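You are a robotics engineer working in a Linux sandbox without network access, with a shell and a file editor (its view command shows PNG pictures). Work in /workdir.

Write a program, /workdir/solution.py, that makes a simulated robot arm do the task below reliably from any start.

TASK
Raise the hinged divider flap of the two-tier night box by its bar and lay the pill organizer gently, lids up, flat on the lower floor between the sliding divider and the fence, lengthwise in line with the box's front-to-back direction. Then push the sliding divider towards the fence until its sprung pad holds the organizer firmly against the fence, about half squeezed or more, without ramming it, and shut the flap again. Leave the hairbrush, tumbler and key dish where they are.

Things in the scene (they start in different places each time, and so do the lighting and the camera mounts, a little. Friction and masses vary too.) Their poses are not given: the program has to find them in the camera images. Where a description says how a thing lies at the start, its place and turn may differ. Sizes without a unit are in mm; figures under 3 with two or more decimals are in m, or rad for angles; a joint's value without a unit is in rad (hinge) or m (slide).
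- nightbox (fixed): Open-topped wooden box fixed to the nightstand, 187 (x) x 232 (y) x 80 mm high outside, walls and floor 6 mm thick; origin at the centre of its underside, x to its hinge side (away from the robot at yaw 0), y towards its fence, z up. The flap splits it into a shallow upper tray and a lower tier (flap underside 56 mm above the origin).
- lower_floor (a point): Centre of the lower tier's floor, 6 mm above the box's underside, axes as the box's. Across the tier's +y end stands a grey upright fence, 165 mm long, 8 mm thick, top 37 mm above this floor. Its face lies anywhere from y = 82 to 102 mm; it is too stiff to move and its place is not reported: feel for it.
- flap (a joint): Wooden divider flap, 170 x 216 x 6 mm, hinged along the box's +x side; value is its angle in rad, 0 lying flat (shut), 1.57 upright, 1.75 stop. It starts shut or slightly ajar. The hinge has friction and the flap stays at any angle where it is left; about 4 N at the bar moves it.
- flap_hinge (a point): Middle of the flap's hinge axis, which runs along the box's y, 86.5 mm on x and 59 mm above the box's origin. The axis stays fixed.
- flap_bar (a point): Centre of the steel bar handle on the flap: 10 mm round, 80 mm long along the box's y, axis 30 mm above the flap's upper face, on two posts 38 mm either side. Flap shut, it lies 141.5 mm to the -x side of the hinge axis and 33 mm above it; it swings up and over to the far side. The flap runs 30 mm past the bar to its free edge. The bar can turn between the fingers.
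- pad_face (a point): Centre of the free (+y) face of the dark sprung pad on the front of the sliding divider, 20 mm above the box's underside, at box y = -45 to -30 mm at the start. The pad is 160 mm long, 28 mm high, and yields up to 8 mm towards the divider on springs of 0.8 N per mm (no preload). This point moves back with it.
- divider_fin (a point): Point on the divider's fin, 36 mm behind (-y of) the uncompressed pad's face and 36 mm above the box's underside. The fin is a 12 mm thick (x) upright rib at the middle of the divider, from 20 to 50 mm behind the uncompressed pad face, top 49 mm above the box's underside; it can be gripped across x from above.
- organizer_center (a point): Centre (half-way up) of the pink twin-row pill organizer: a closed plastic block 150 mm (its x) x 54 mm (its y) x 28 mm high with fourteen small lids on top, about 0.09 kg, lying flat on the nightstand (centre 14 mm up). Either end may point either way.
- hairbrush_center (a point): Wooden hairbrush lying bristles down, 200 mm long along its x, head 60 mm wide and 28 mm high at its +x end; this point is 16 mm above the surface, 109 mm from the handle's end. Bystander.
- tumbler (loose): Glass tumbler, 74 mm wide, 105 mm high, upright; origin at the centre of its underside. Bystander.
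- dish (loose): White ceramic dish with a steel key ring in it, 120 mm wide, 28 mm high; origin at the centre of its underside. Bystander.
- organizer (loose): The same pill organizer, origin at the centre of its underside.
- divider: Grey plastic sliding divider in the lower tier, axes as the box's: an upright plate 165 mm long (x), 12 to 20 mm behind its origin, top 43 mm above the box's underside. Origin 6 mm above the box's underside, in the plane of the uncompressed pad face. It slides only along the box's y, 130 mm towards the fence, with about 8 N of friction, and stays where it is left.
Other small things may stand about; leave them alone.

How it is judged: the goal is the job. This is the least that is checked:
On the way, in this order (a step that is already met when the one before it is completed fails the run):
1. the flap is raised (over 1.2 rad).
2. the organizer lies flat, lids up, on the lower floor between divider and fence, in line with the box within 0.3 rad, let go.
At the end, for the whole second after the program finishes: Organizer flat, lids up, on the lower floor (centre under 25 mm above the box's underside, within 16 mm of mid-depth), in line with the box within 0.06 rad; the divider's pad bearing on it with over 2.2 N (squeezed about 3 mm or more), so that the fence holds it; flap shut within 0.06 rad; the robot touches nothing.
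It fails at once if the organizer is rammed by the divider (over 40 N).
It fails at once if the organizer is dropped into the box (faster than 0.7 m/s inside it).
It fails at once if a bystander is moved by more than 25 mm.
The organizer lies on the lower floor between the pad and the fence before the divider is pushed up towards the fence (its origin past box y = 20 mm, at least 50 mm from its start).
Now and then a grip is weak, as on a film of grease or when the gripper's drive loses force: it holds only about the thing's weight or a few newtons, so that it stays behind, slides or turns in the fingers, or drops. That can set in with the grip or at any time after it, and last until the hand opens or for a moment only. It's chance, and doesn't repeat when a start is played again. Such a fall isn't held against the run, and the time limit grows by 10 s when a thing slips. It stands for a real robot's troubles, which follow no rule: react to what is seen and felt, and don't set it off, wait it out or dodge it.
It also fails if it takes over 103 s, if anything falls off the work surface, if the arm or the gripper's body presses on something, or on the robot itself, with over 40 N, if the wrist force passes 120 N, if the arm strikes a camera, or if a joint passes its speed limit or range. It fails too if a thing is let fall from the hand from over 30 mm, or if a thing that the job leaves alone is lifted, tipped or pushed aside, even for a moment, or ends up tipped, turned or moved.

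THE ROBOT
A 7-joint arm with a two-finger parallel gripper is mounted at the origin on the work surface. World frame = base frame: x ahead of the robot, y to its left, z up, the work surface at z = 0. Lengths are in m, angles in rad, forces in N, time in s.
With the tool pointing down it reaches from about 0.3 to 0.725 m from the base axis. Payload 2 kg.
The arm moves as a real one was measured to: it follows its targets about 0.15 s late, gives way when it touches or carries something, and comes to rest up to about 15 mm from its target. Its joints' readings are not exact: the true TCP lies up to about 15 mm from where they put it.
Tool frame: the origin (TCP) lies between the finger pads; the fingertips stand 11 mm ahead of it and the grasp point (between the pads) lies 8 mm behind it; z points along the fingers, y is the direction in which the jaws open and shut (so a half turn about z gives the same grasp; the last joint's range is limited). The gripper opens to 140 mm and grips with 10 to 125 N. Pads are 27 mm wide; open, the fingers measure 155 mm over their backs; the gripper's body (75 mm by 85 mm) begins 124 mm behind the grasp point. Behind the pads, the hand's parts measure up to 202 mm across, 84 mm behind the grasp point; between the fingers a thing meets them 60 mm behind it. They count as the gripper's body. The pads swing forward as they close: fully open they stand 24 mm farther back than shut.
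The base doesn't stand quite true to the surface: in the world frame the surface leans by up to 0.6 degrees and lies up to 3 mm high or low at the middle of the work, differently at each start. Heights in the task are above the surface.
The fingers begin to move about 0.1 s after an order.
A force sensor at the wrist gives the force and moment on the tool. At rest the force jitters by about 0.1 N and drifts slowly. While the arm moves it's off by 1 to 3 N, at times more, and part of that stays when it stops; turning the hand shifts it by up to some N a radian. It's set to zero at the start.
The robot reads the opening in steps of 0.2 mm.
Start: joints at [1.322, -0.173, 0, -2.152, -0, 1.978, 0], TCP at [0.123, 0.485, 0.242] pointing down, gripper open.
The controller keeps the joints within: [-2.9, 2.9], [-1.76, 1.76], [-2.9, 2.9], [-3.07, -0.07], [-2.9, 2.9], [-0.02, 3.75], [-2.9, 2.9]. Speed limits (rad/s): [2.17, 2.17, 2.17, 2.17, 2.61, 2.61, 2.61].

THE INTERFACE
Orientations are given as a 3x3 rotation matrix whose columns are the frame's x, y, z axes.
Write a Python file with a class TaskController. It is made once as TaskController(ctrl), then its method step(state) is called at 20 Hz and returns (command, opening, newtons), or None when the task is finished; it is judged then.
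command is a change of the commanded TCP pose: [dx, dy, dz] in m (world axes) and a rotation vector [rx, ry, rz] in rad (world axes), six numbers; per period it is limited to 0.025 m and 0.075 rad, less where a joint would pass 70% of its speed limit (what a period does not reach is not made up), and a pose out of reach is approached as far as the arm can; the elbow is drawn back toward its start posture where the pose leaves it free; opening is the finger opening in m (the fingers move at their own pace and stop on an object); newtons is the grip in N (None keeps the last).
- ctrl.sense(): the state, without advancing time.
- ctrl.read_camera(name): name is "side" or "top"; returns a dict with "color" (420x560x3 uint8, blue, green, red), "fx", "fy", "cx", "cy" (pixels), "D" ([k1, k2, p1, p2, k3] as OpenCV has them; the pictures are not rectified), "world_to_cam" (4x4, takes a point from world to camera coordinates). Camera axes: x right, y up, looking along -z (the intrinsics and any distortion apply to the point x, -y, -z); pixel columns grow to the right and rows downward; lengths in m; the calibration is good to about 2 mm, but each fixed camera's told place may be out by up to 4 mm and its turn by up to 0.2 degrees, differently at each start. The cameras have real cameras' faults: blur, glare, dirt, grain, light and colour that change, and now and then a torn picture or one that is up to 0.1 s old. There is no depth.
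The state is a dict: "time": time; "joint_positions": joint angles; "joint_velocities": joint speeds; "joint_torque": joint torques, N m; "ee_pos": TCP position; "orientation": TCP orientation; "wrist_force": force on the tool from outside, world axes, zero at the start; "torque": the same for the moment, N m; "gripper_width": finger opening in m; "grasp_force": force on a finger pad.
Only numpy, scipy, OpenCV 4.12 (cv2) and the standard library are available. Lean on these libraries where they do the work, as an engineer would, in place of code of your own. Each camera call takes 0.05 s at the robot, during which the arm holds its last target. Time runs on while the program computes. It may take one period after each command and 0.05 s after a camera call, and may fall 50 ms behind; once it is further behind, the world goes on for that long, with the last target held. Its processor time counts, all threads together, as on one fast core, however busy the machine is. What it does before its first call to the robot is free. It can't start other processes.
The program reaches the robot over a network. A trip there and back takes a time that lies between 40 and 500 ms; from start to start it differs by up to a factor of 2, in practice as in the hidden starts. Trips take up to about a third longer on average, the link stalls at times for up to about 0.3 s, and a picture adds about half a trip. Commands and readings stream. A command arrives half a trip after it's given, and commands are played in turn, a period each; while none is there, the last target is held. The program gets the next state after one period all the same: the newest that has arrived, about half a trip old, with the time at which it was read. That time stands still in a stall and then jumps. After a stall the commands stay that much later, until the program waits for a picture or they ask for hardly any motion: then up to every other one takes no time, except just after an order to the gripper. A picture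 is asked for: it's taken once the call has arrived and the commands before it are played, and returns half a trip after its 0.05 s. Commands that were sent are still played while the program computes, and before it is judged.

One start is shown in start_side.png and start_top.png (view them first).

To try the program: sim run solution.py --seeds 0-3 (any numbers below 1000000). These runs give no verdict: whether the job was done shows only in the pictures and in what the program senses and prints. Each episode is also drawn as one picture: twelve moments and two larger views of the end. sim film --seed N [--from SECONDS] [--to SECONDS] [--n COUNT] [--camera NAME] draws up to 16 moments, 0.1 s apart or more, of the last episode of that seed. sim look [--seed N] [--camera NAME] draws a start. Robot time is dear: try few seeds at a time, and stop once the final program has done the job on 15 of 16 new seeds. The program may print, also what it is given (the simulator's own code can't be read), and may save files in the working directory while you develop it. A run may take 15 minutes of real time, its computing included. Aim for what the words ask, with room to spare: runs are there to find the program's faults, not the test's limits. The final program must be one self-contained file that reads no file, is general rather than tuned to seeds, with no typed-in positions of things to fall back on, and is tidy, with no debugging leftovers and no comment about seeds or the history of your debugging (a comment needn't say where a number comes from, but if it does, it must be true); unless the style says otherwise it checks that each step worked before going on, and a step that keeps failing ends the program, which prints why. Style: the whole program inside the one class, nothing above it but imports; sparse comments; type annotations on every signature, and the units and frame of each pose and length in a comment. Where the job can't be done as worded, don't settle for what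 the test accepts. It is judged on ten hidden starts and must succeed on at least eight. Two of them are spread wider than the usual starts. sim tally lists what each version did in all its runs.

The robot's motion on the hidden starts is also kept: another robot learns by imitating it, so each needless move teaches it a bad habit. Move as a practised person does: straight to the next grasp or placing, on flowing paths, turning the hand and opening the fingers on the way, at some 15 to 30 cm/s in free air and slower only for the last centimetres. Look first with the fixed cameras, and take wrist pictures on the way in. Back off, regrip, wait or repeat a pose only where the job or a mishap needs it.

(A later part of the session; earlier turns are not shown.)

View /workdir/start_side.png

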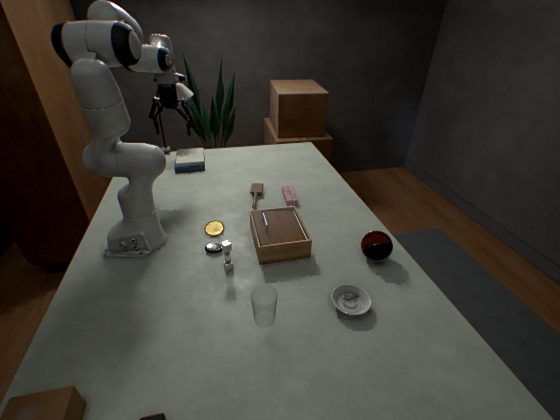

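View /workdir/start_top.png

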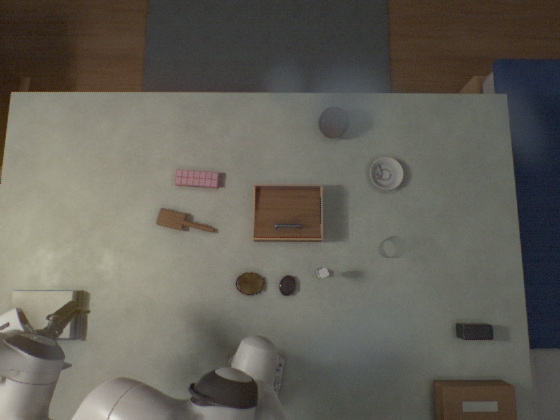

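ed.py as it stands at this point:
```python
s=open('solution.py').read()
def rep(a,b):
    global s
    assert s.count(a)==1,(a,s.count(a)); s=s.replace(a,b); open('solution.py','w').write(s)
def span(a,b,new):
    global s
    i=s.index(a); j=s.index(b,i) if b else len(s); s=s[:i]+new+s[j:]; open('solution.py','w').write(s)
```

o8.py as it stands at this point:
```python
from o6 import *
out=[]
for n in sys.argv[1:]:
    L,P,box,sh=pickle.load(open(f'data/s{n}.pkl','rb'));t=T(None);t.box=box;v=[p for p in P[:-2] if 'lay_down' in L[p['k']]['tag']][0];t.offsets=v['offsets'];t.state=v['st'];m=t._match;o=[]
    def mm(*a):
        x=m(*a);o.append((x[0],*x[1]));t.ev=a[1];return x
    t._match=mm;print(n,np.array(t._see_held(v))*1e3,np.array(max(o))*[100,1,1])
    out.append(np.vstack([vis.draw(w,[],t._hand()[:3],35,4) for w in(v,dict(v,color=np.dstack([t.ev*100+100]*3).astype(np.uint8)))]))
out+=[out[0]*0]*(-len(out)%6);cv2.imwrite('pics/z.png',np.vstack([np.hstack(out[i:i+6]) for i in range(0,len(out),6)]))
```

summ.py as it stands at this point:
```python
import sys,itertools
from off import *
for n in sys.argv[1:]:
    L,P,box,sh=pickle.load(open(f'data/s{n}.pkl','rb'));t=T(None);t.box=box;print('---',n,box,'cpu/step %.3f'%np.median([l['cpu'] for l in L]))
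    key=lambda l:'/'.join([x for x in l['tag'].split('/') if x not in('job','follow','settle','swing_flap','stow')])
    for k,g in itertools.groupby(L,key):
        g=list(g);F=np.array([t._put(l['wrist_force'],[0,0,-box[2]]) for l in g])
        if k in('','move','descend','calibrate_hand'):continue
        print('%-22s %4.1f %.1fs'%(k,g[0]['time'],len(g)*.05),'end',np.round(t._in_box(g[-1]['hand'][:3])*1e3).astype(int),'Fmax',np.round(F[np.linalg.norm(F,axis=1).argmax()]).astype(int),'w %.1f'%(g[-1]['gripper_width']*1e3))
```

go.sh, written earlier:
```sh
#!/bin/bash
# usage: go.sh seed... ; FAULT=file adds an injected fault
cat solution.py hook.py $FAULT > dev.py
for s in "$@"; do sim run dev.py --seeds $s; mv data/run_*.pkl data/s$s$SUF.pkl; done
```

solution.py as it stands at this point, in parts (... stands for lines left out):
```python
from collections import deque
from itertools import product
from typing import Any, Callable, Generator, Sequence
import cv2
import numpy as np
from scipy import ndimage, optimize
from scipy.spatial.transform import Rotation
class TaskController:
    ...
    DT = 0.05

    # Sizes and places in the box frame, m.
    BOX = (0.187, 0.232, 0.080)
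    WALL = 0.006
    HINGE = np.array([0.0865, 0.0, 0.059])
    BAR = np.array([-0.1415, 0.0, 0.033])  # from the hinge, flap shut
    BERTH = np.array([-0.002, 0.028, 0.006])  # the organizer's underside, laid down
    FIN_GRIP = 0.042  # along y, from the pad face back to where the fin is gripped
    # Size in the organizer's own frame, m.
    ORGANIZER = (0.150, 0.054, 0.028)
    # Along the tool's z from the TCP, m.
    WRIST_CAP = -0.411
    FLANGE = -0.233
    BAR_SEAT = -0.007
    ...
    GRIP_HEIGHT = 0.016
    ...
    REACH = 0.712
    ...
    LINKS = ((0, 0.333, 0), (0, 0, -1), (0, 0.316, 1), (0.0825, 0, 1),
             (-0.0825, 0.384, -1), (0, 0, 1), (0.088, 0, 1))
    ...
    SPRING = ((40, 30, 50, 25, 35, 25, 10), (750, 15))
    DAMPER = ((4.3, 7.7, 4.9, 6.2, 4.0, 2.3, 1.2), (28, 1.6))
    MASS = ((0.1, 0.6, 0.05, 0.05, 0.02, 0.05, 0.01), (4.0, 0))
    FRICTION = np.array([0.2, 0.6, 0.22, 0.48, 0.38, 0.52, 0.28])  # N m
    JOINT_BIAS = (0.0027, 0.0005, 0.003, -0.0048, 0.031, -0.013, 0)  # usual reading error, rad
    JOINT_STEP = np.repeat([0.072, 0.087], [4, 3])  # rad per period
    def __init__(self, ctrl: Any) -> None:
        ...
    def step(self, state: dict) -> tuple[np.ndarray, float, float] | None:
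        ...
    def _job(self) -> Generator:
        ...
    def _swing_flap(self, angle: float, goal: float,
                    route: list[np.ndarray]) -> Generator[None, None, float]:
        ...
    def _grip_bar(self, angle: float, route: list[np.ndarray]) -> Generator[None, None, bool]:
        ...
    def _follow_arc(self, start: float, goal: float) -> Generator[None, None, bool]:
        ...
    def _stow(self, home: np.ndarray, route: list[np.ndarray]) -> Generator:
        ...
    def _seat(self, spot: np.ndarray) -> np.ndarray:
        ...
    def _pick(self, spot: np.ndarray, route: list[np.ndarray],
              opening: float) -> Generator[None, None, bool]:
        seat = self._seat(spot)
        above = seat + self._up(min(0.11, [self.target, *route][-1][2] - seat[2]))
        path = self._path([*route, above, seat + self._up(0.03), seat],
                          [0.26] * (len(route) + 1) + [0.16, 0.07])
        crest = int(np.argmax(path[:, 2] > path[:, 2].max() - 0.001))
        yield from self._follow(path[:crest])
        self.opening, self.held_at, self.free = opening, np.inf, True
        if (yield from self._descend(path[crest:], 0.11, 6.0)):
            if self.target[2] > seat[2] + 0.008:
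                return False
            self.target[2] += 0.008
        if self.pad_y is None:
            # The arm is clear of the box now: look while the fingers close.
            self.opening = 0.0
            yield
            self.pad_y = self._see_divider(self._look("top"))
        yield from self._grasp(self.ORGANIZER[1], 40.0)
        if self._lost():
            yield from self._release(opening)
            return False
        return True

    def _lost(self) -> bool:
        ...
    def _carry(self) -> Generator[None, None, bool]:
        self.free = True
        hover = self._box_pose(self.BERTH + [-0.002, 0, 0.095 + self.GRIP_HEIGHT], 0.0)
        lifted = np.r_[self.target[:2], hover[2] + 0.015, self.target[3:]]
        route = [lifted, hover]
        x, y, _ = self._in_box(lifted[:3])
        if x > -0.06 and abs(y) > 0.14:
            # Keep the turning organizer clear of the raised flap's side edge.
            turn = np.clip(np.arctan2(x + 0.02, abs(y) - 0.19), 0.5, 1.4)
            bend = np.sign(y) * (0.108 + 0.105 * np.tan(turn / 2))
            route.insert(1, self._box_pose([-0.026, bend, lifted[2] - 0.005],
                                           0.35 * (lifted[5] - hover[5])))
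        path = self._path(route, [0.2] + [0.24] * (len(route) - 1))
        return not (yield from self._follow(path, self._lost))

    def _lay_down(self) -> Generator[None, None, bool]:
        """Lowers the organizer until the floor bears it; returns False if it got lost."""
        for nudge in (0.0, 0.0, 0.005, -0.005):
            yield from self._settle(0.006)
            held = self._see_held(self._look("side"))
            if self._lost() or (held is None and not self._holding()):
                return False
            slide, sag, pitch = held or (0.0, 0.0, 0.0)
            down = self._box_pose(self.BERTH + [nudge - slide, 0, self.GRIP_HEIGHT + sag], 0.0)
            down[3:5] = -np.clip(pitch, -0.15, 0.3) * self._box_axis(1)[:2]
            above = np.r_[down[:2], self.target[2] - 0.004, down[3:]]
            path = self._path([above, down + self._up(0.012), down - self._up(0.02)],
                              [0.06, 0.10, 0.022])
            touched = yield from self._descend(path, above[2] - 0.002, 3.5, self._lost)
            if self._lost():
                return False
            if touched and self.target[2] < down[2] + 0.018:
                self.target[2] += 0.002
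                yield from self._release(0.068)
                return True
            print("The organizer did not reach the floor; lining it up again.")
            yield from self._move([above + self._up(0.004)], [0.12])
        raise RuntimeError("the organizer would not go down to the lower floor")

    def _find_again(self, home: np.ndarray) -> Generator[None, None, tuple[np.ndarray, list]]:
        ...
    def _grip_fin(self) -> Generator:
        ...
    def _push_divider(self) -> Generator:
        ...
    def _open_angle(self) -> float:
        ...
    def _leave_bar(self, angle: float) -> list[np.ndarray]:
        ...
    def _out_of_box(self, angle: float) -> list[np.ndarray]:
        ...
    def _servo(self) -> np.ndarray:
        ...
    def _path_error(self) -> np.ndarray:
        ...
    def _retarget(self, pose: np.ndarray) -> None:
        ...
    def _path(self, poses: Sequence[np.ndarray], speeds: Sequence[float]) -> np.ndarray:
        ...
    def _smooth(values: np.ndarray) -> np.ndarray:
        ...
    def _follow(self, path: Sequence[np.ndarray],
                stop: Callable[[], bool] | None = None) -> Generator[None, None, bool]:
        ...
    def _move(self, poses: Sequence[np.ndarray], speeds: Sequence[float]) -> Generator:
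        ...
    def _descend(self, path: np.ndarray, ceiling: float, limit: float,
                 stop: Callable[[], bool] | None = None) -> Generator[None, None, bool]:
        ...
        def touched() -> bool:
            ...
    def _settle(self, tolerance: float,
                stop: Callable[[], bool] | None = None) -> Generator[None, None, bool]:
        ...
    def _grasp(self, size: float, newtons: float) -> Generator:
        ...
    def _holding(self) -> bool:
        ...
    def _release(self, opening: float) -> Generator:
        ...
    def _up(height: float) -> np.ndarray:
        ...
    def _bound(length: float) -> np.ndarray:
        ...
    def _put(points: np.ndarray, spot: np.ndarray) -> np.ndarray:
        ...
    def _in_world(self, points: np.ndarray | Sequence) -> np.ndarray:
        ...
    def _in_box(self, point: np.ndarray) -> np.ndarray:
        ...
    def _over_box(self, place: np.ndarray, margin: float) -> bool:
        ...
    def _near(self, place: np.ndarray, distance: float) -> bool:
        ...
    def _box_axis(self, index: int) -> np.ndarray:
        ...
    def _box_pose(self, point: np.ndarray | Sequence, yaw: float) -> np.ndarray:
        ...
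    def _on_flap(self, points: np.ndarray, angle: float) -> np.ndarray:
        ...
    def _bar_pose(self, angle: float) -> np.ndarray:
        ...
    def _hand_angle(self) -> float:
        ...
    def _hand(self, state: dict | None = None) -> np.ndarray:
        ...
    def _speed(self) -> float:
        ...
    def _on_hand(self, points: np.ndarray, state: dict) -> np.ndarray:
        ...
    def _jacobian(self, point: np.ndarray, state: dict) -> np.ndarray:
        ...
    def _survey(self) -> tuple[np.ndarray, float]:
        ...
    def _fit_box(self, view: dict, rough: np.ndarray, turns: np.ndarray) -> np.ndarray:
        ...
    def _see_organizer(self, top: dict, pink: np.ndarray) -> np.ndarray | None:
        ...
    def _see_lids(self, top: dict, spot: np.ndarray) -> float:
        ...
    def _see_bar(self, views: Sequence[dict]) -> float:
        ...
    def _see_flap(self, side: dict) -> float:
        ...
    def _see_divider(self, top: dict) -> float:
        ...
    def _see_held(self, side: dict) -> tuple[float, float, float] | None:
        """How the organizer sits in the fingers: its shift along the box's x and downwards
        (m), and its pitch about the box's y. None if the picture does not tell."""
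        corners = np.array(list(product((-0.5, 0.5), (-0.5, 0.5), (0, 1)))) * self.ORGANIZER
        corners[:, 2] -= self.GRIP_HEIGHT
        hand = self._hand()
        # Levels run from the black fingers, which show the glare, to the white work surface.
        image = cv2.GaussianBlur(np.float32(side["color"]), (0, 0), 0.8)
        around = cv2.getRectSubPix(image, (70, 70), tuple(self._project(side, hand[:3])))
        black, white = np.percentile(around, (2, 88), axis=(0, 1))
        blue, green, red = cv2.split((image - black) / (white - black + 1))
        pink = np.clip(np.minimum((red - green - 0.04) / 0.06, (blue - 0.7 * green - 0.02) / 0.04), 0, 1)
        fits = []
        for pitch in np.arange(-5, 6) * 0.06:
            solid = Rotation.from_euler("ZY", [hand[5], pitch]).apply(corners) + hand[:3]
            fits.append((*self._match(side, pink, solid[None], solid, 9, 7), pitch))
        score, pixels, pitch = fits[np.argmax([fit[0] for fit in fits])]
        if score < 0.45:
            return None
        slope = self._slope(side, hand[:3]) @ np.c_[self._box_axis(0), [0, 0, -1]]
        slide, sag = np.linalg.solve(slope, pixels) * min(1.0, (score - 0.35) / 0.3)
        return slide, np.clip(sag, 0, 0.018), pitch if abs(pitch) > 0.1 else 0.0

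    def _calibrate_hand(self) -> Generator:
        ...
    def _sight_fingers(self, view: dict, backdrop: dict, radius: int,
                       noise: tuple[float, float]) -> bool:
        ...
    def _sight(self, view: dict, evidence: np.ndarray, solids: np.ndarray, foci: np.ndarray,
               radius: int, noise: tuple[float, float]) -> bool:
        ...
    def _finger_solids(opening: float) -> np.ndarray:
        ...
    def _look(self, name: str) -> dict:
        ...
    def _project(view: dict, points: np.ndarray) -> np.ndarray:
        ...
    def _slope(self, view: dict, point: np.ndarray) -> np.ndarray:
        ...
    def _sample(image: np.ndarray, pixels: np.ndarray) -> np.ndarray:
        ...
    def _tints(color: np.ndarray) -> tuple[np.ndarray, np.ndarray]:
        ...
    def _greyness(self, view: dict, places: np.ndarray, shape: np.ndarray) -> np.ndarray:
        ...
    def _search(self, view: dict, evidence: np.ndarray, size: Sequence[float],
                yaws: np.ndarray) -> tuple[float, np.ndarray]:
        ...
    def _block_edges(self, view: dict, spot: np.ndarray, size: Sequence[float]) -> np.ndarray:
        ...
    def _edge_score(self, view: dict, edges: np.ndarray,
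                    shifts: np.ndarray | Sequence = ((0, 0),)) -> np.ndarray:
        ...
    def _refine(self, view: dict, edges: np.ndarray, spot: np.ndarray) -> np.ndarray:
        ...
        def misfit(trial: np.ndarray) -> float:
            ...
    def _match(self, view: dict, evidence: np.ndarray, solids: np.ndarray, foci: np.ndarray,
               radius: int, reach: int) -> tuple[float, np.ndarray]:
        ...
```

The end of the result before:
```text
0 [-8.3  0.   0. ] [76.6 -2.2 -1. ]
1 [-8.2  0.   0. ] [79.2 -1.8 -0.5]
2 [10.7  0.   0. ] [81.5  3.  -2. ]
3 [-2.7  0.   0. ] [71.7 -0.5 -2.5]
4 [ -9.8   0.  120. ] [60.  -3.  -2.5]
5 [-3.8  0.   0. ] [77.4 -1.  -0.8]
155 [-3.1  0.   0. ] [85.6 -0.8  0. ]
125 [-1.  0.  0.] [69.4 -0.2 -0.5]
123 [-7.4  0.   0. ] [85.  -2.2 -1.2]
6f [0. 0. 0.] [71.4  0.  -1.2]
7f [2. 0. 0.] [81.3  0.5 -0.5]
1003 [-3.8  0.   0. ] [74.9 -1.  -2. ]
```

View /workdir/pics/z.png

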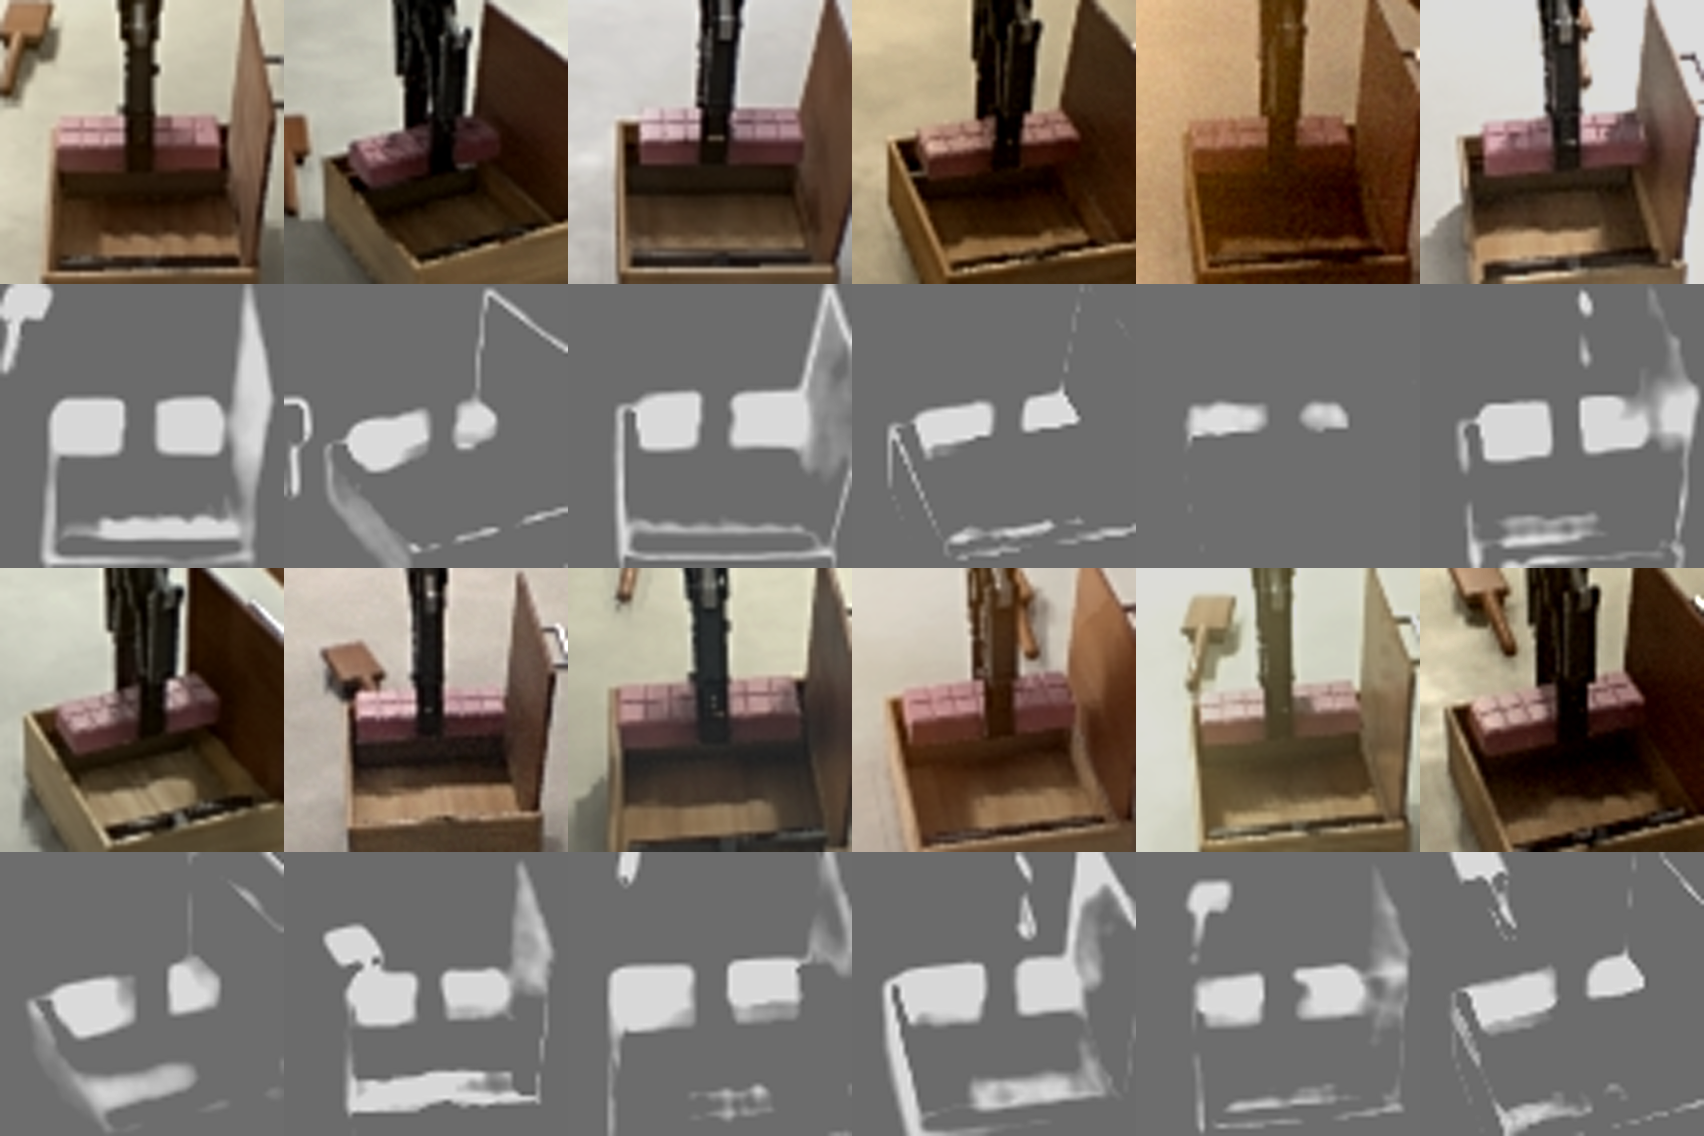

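```bash
cd /workdir; python3 - <<'E'
from ed import *
span("        blue, green, red = cv2.split((image","        fits = []","""        magenta, nearby = ((part - black) / (white - black + 1) @ [1.0, -1.55, 0.55]
                           for part in (image, around))
        pink = np.clip(2.2 * magenta / max(np.percentile(nearby, 97), 0.06) - 0.3, 0, 1)
""")
E
python3 o8.py 0 1 2 3 4 5 155 125 123 6f 7f 1003
```

View /workdir/pics/z.png

```text
0 [-0.9  0.   0. ] [90.2 -0.2 -1.2]
1 [-7.  0.  0.] [86.4 -1.5 -0.5]
2 [7.9 0.  0. ] [92.3  2.2 -1.8]
3 [-0.5  0.   0. ] [85.  0. -2.]
4 [-8.3  0.   0. ] [61.9 -2.2 -6. ]
5 [-1.9  0.   0. ] [85.7 -0.5 -0.8]
155 [-2.1  0.   0. ] [92.3 -0.5  0. ]
125 [1.1 0.  0. ] [92.6  0.2 -0.8]
123 [-3.1  0.   0. ] [91.7 -1.  -1.5]
6f [-4.6  0.   0. ] [93.2 -1.2 -1. ]
7f [3.9 0.  0. ] [90.4  1.  -0.5]
1003 [0. 0. 0.] [84.3  0.  -1.2]
```

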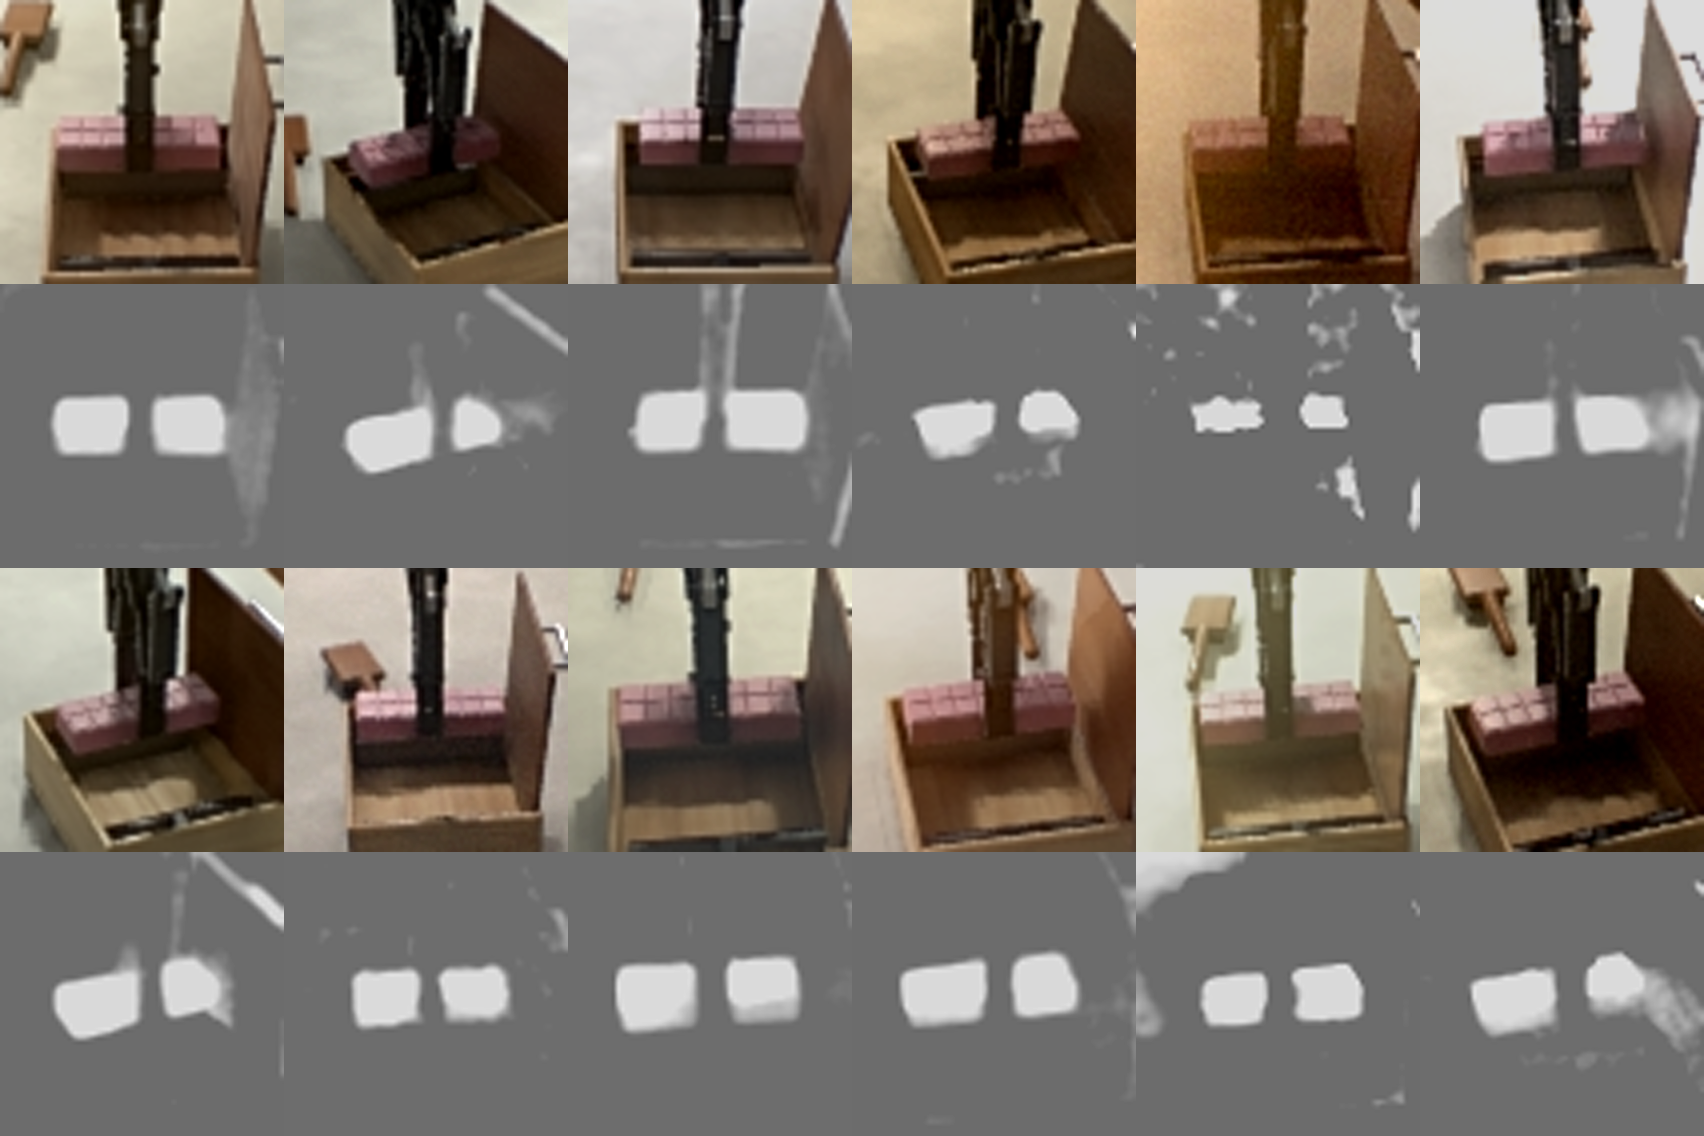

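```bash
cd /workdir; python3 - <<'E'
from ed import *
rep("slide, sag = np.linalg.solve(slope, pixels) * min(1.0, (score - 0.35) / 0.3)\n        return slide, np.clip(sag, 0, 0.018), pitch if abs(pitch) > 0.1 else 0.0",
"trust = np.clip((score - 0.55) / 0.2, 0, 1)\n        slide, sag, pitch = trust * np.r_[np.linalg.solve(slope, pixels), pitch]\n        return slide, np.clip(sag, 0, 0.018), pitch if abs(pitch) > 0.1 else 0.0")
rep("        for nudge in (0.0, 0.0, 0.005, -0.005):","        lean = 0.0  # of the hand about the box's y, to level an organizer that has turned\n        for nudge in (0.0, 0.002, 0.006, -0.005):")
rep("            down[3:5] = -np.clip(pitch, -0.15, 0.3) * self._box_axis(1)[:2]\n","            lean = np.clip(lean - pitch, -0.45, 0.15)\n            down[3:5] = lean * self._box_axis(1)[:2]\n")
rep("[-0.002, 0.028, 0.006]","[-0.001, 0.028, 0.006]")
rep("self.BERTH + [-0.002, 0,","self.BERTH + [-0.003, 0,")
rep("self.ORGANIZER[1], 40.0","self.ORGANIZER[1], 50.0")
E
./go.sh 1002 1003 | grep -v -e fit_box -e match;  python3 summ.py 1002 1003 | grep -e --- -e lay_
```

```text
seed 1002: ran (37.02 s, 0.5 s of it while the program computed)
  peaks (forces smoothed over 0.04 s; joint_speed as a share of its limit): {'wrist_N': 19.72, 'joint_speed': 0.6}
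  printed:
    0.4 _see_organizer [0.5429 0.1741 0.5352]
    0.4 _see_bar 0.07
    Flap raised to 1.62 rad.
    13.6 _see_divider -0.041999999999999996
    16.9 _see_held [0.001  0.0023 0.    ]
    Organizer on the lower floor.
    Pad squeezed: 16.2 N against 8.4 N of friction, divider at box y = 0.053 m.
    Flap shut.
seed 1002 drawn, picture: /workdir/pics/film_23_1002.png
1 run
seed 1003: ran (36.82 s, 0.47 s of it while the program computed)
  peaks (forces smoothed over 0.04 s; joint_speed as a share of its limit): {'wrist_N': 22.24, 'joint_speed': 0.54}
  printed:
    0.4 _see_organizer [0.6249 0.2227 2.0108]
    0.4 _see_bar 0.08
    Flap raised to 1.63 rad.
    12.7 _see_divider -0.044
    16.2 _see_held [-0.0009  0.      0.    ]
    Organizer on the lower floor.
    Pad squeezed: 16.7 N against 8.1 N of friction, divider at box y = 0.039 m.
    Flap shut.
seed 1003 drawn, picture: /workdir/pics/film_24_1003.png
1 run
--- 1002 [ 0.5486 -0.2077 -0.0549] cpu/step 0.003
lay_down               16.3 0.3s end [ -3  29 114] Fmax [-2 -3 -1] w 51.6
lay_down/descend       16.6 2.0s end [-3 28 24] Fmax [-1  0  3] w 51.6
lay_down/release       19.0 0.3s end [-1 28 24] Fmax [-3  0  8] w 51.6
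--- 1003 [ 0.4653 -0.1695  0.0819] cpu/step 0.003
lay_down               15.7 0.3s end [ -4  32 114] Fmax [ 0 -2 -1] w 52.1
lay_down/descend       16.0 2.4s end [ 0 28 19] Fmax [-1  0  4] w 52.1
lay_down/release       18.7 0.5s end [ 0 28 19] Fmax [-4  0 15] w 52.1
```

```bash
cd /workdir; awk 'length>100{print FNR}' solution.py; sim run solution.py --seeds 2000-2003; sim run solution.py --seeds 2004-2007
```

```text
seed 2000: ran (36.88 s, 0.49 s of it while the program computed)
  peaks (forces smoothed over 0.04 s; joint_speed as a share of its limit): {'wrist_N': 22.02, 'joint_speed': 0.54}
  printed:
    Flap raised to 1.64 rad.
    Organizer on the lower floor.
    Pad squeezed: 17.2 N against 8.3 N of friction, divider at box y = 0.035 m.
    Flap shut.
seed 2001: ran (36.22 s, 0.52 s of it while the program computed)
  peaks (forces smoothed over 0.04 s; joint_speed as a share of its limit): {'wrist_N': 19.55, 'joint_speed': 0.61}
  printed:
    Flap raised to 1.60 rad.
    Organizer on the lower floor.
    Pad squeezed: 14.3 N against 7.4 N of friction, divider at box y = 0.050 m.
    Flap shut.
seed 2002: ran (36.42 s, 0.51 s of it while the program computed)
  peaks (forces smoothed over 0.04 s; joint_speed as a share of its limit): {'wrist_N': 21.46, 'joint_speed': 0.59}
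  printed:
    Flap raised to 1.65 rad.
    Organizer on the lower floor.
    Pad squeezed: 16.4 N against 8.6 N of friction, divider at box y = 0.051 m.
    Flap shut.
seed 2003: ran (35.31 s, 0.55 s of it while the program computed)
  peaks (forces smoothed over 0.04 s; joint_speed as a share of its limit): {'wrist_N': 21.37, 'joint_speed': 0.59}
  printed:
    Flap raised to 1.63 rad.
    Organizer on the lower floor.
    Pad squeezed: 16.8 N against 8.4 N of friction, divider at box y = 0.037 m.
    Flap shut.
seed 2000 drawn, picture: /workdir/pics/film_28_2000.png
seed 2001 drawn, picture: /workdir/pics/film_28_2001.png
seed 2002 drawn, picture: /workdir/pics/film_28_2002.png
seed 2003 drawn, picture: /workdir/pics/film_28_2003.png
4 run
seed 2004: ran (33.19 s, 0.53 s of it while the program computed)
  peaks (forces smoothed over 0.04 s; joint_speed as a share of its limit): {'wrist_N': 18.73, 'joint_speed': 0.54}
  printed:
    Flap raised to 1.64 rad.
    Organizer on the lower floor.
    Pad squeezed: 16.9 N against 8.5 N of friction, divider at box y = 0.043 m.
    Flap shut.
seed 2005: ran (38.44 s, 0.45 s of it while the program computed)
  peaks (forces smoothed over 0.04 s; joint_speed as a share of its limit): {'wrist_N': 19.13, 'joint_speed': 0.59}
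  printed:
    Flap raised to 1.59 rad.
    Organizer on the lower floor.
    Pad squeezed: 15.8 N against 8.0 N of friction, divider at box y = 0.044 m.
    Flap shut.
seed 2006: ran (35.25 s, 0.47 s of it while the program computed)
  peaks (forces smoothed over 0.04 s; joint_speed as a share of its limit): {'wrist_N': 18.27, 'joint_speed': 0.53}
  printed:
    Flap raised to 1.58 rad.
    Organizer on the lower floor.
    Pad squeezed: 15.8 N against 8.5 N of friction, divider at box y = 0.042 m.
    Flap shut.
seed 2007: ran (34.93 s, 0.55 s of it while the program computed)
  peaks (forces smoothed over 0.04 s; joint_speed as a share of its limit): {'wrist_N': 20.67, 'joint_speed': 0.54}
  printed:
    Flap raised to 1.64 rad.
    Organizer on the lower floor.
    Pad squeezed: 16.8 N against 8.6 N of friction, divider at box y = 0.042 m.
    Flap shut.
seed 2004 drawn, picture: /workdir/pics/film_32_2004.png
seed 2005 drawn, picture: /workdir/pics/film_32_2005.png
seed 2006 drawn, picture: /workdir/pics/film_32_2006.png
seed 2007 drawn, picture: /workdir/pics/film_32_2007.png
4 run
```

```bash
cd /workdir; sim run solution.py --seeds 2008-2011 | grep -v drawn; sim run solution.py --seeds 2012-2015 | grep -v drawn; sim tally; sim film --seed 2000 --from 28 --to 31 --n 2 --camera side; python3 -c "
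import cv2,glob
print([(f,cv2.imread(f).shape) for f in glob.glob('pics/part*')])"
```

View /workdir/pics/film_32_2006.png

```text
seed 2008: ran (35.94 s, 0.57 s of it while the program computed)
  peaks (forces smoothed over 0.04 s; joint_speed as a share of its limit): {'wrist_N': 18.54, 'joint_speed': 0.55}
  printed:
    Flap raised to 1.64 rad.
    Organizer on the lower floor.
    Pad squeezed: 16.6 N against 8.4 N of friction, divider at box y = 0.042 m.
    Flap shut.
seed 2009: ran (35.5 s, 0.53 s of it while the program computed)
  peaks (forces smoothed over 0.04 s; joint_speed as a share of its limit): {'wrist_N': 19.4, 'joint_speed': 0.54}
  printed:
    Flap raised to 1.64 rad.
    Organizer on the lower floor.
    Pad squeezed: 15.6 N against 8.1 N of friction, divider at box y = 0.038 m.
    Flap shut.
seed 2010: ran (36.07 s, 0.48 s of it while the program computed)
  peaks (forces smoothed over 0.04 s; joint_speed as a share of its limit): {'wrist_N': 20.92, 'joint_speed': 0.53}
  printed:
    Flap raised to 1.63 rad.
    Organizer on the lower floor.
    Pad squeezed: 16.1 N against 7.6 N of friction, divider at box y = 0.042 m.
    Flap shut.
seed 2011: ran (34.91 s, 0.56 s of it while the program computed)
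  peaks (forces smoothed over 0.04 s; joint_speed as a share of its limit): {'wrist_N': 19.01, 'joint_speed': 0.54}
  printed:
    Flap raised to 1.64 rad.
    Organizer on the lower floor.
    Pad squeezed: 16.8 N against 8.9 N of friction, divider at box y = 0.052 m.
    Flap shut.
4 run
seed 2012: ran (33.09 s, 0.49 s of it while the program computed)
  peaks (forces smoothed over 0.04 s; joint_speed as a share of its limit): {'wrist_N': 17.62, 'joint_speed': 0.63}
  printed:
    Flap raised to 1.62 rad.
    Organizer on the lower floor.
    Pad squeezed: 15.2 N against 8.2 N of friction, divider at box y = 0.040 m.
    Flap shut.
seed 2013: ran (46.73 s, 0.65 s of it while the program computed)
  peaks (forces smoothed over 0.04 s; joint_speed as a share of its limit): {'wrist_N': 18.23, 'joint_speed': 0.57}
  printed:
    Flap raised to 1.60 rad.
    The organizer is not in the hand.
    The organizer is not in the hand.
    Organizer on the lower floor.
    Pad squeezed: 16.6 N against 8.5 N of friction, divider at box y = 0.052 m.
    Flap shut.
seed 2014: ran (33.82 s, 0.5 s of it while the program computed)
  peaks (forces smoothed over 0.04 s; joint_speed as a share of its limit): {'wrist_N': 18.47, 'joint_speed': 0.6}
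  printed:
    Flap raised to 1.62 rad.
    Organizer on the lower floor.
    Pad squeezed: 16.3 N against 8.5 N of friction, divider at box y = 0.048 m.
    Flap shut.
seed 2015: ran (34.18 s, 0.5 s of it while the program computed)
  peaks (forces smoothed over 0.04 s; joint_speed as a share of its limit): {'wrist_N': 20.67, 'joint_speed': 0.53}
  printed:
    Flap raised to 1.64 rad.
    Organizer on the lower floor.
    Pad squeezed: 17.0 N against 9.1 N of friction, divider at box y = 0.051 m.
    Flap shut.
4 run
versions 1-1: 3 runs
version 2, probe1.py: 1 runs, on seeds 2; peak wrist force 17 N, highest fall 0 mm, largest shift of a thing to be left alone 0 mm
version 3, dev.py: 1 runs, on seeds 2; peak wrist force 32 N, highest fall 32 mm, largest shift of a thing to be left alone 0 mm
version 4, dev.py: 1 runs, on seeds 2; peak wrist force 22 N, highest fall 0 mm, largest shift of a thing to be left alone 0 mm
version 5, dev.py: 4 runs, on seeds 0-1,3-4; peak wrist force 21 N, highest fall 0 mm, largest shift of a thing to be left alone 0 mm
version 6, dev.py: 2 runs, on seeds 5,155; peak wrist force 28 N, highest fall 0 mm, largest shift of a thing to be left alone 0 mm
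version 7, dev.py: 3 runs, on seeds 123,125,155; peak wrist force 22 N, highest fall 0 mm, largest shift of a thing to be left alone 0 mm
version 8, dev.py: 1 runs, on seeds 6; peak wrist force 18 N, highest fall 71 mm, largest shift of a thing to be left alone 0 mm
version 9, dev.py: 1 runs, on seeds 7; peak wrist force 20 N, highest fall 94 mm, largest shift of a thing to be left alone 0 mm
version 10, solution.py: 4 runs, on seeds 1000-1003; peak wrist force 21 N, highest fall 0 mm, largest shift of a thing to be left alone 0 mm
version 11, dev.py: 1 runs, on seeds 1003; peak wrist force 21 N, highest fall 6 mm, largest shift of a thing to be left alone 0 mm
version 12, dev.py: 2 runs, on seeds 1002-1003; peak wrist force 22 N, highest fall 0 mm, largest shift of a thing to be left alone 0 mm
version 13, solution.py as it stands: 16 runs, on seeds 2000-2015; peak wrist force 22 N, highest fall 0 mm, largest shift of a thing to be left alone 0 mm
picture: /workdir/pics/part_1_2000.png
[('pics/part_0_1003.png', (900, 1200, 3)), ('pics/part_1_2000.png', (450, 1200, 3))]
```

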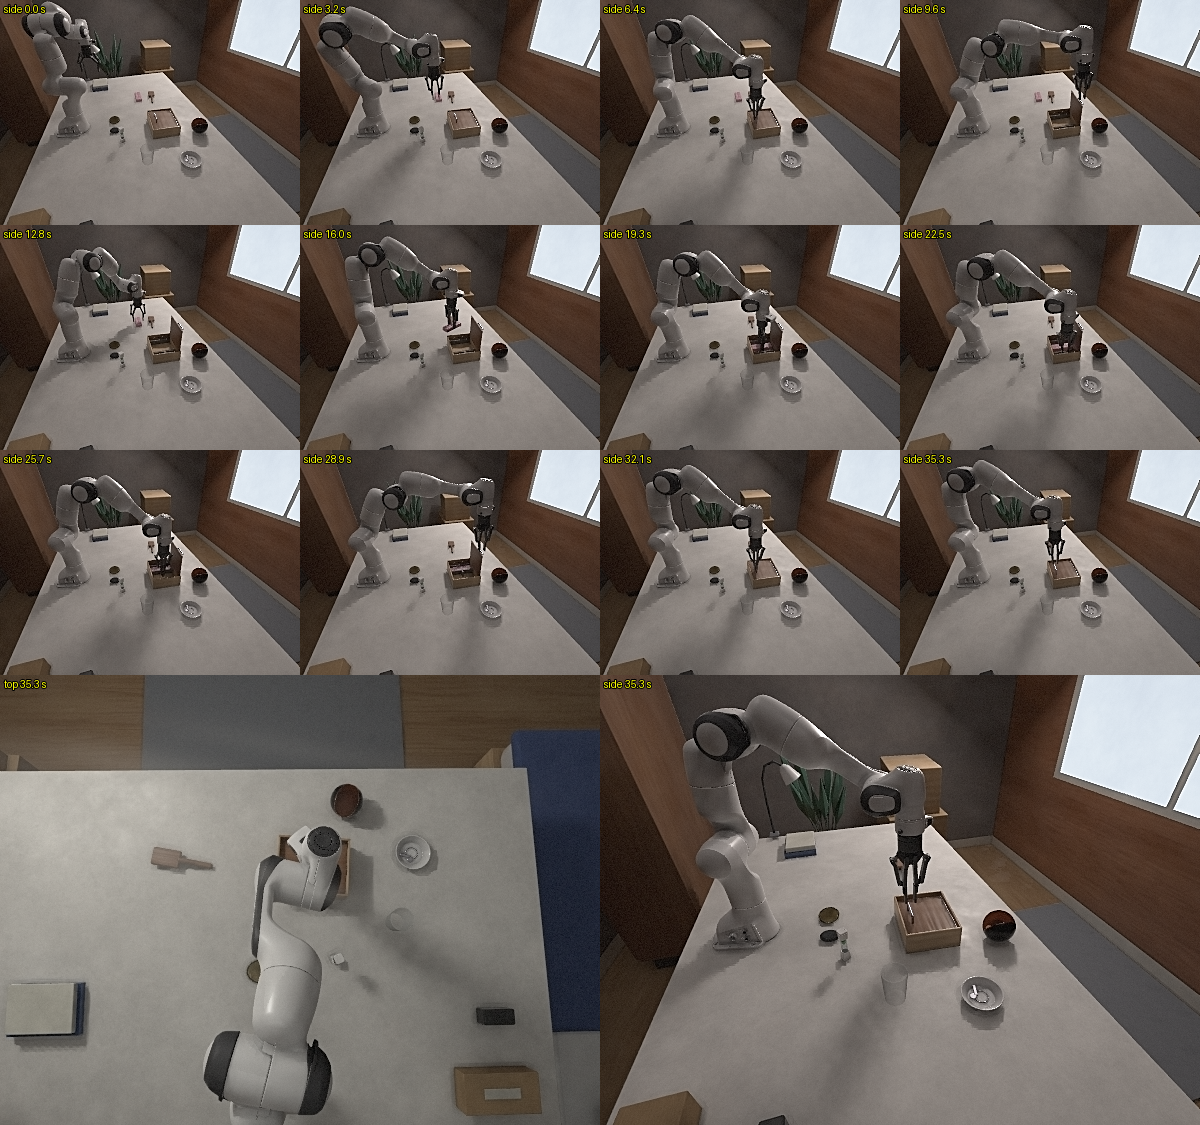

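```bash
cd /workdir; python3 - <<'E'
import subprocess,cv2,numpy as np
T=[36.88,36.22,36.42,35.31,33.19,38.44,35.25,34.93,35.94,35.5,36.07,34.91,33.09,46.73,33.82,34.18];o=[]
def film(*a): return cv2.imread(subprocess.run(['sim','film',*map(str,a)],capture_output=True,text=True).stdout.split()[-1])
for i,t in enumerate(T):
    im=film('--seed',2000+i,'--from',t-6.2,'--to',t-.1,'--n',2,'--camera','side')
    c=np.hstack([im[185:305,x+245:x+375] for x in(0,600)]);c=(255*(c/255)**.7).astype(np.uint8)
    o.append(cv2.putText(cv2.resize(c,None,fx=1.9,fy=1.9,interpolation=cv2.INTER_CUBIC),str(2000+i),(3,15),0,.5,(0,0,255)))
cv2.imwrite('pics/z.png',np.vstack([np.hstack(o[i:i+4]) for i in range(0,16,4)]))
im=film('--seed',2013,'--from',12,'--to',19.5,'--n',16,'--camera','side');h,w=im.shape[0]//4,im.shape[1]//4
cv2.imwrite('pics/y.png',cv2.resize(np.vstack([np.hstack([im[r*h+h//4:r*h+h*6//10,c*w+w//3:c*w+2*w//3] for c in range(4)]) for r in range(4)]),None,fx=3.5,fy=3.5,interpolation=cv2.INTER_CUBIC))
E
sed -n '/# ---- Geometry/,$p' solution.py | grep -n -e '#' ; grep -n -i -e seed -e debug -e 'open(' solution.py
```

View /workdir/pics/z.png

View /workdir/pics/y.png

```text
1:    # ---- Geometry ----
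54:        if x > -0.05:  # The bar may have crept along the fingers, but not across them.
86:    # ---- Finding things ----
170:        # Levels run from the black fingers, which show the glare, to the white work surface.
196:        # From above, the wrist hides the fingers here, but its dark cap shows.
247:    # ---- Picture tools ----
372:        # The floor under the variance keeps blank patches from scoring well.
```

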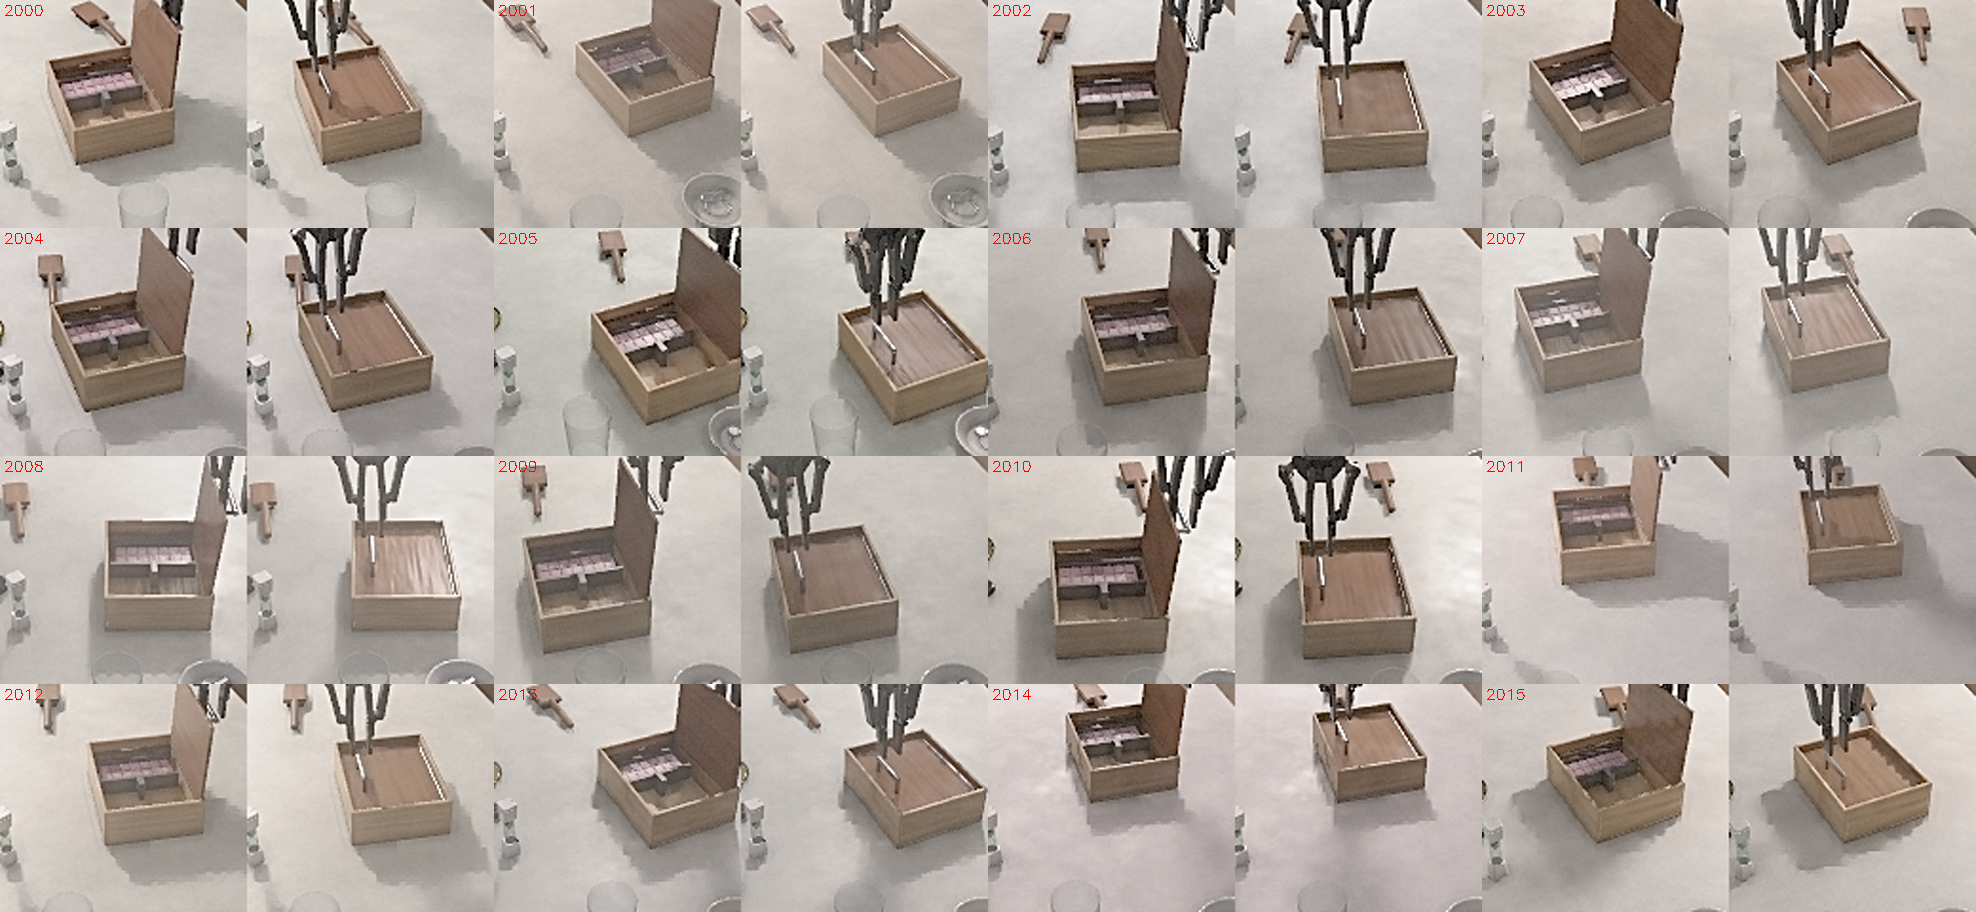

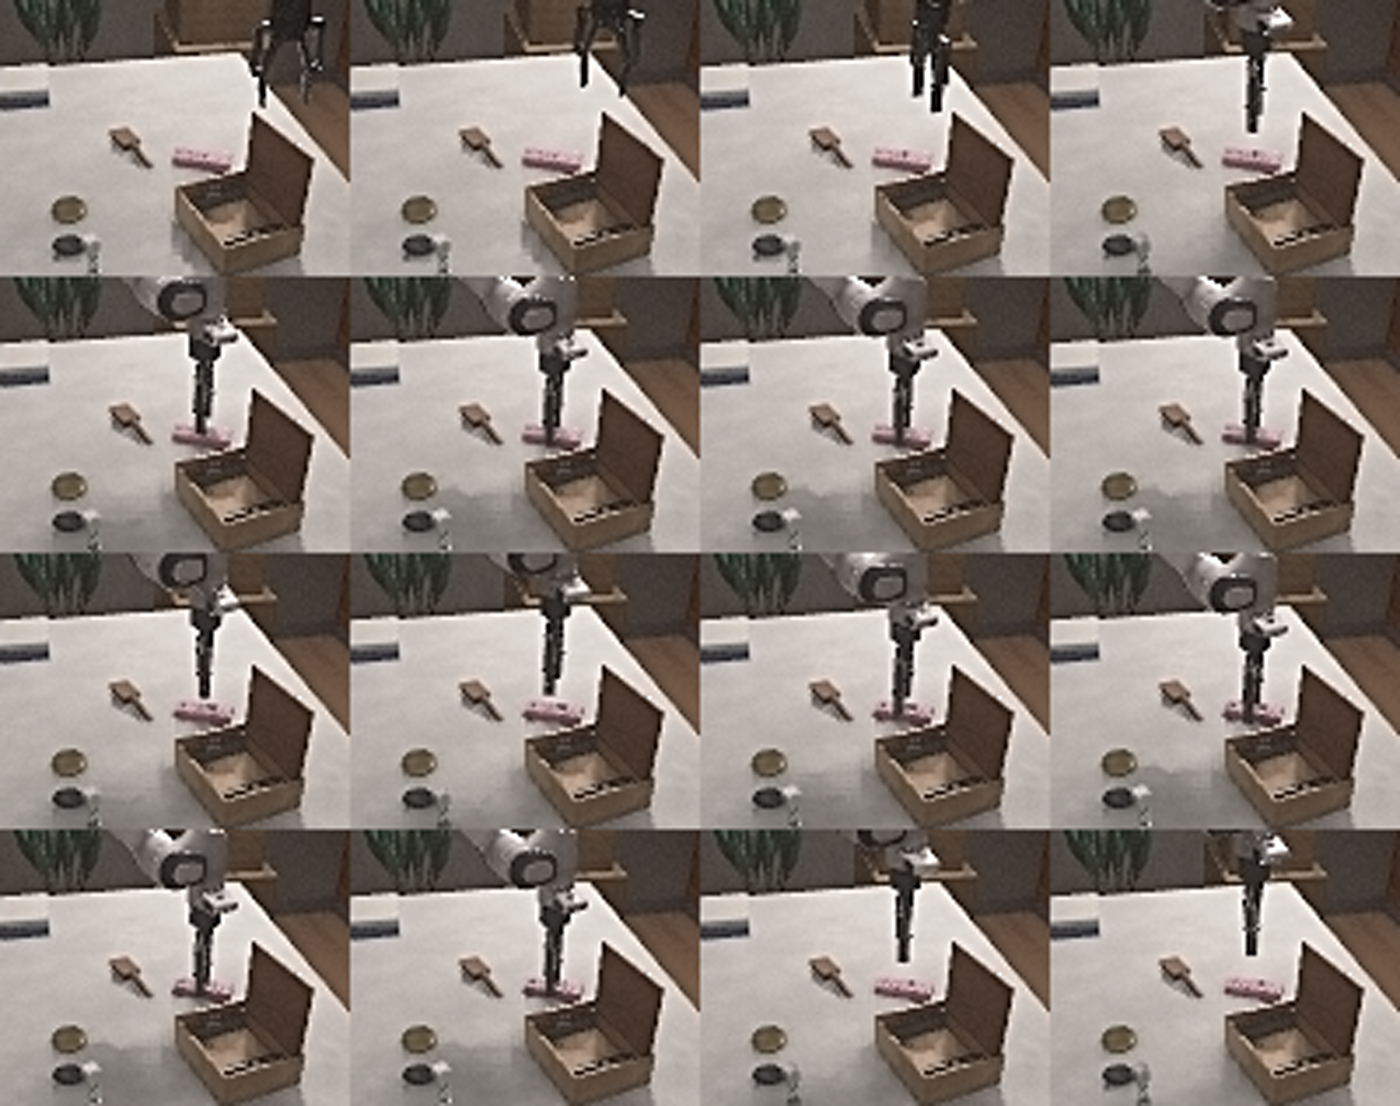

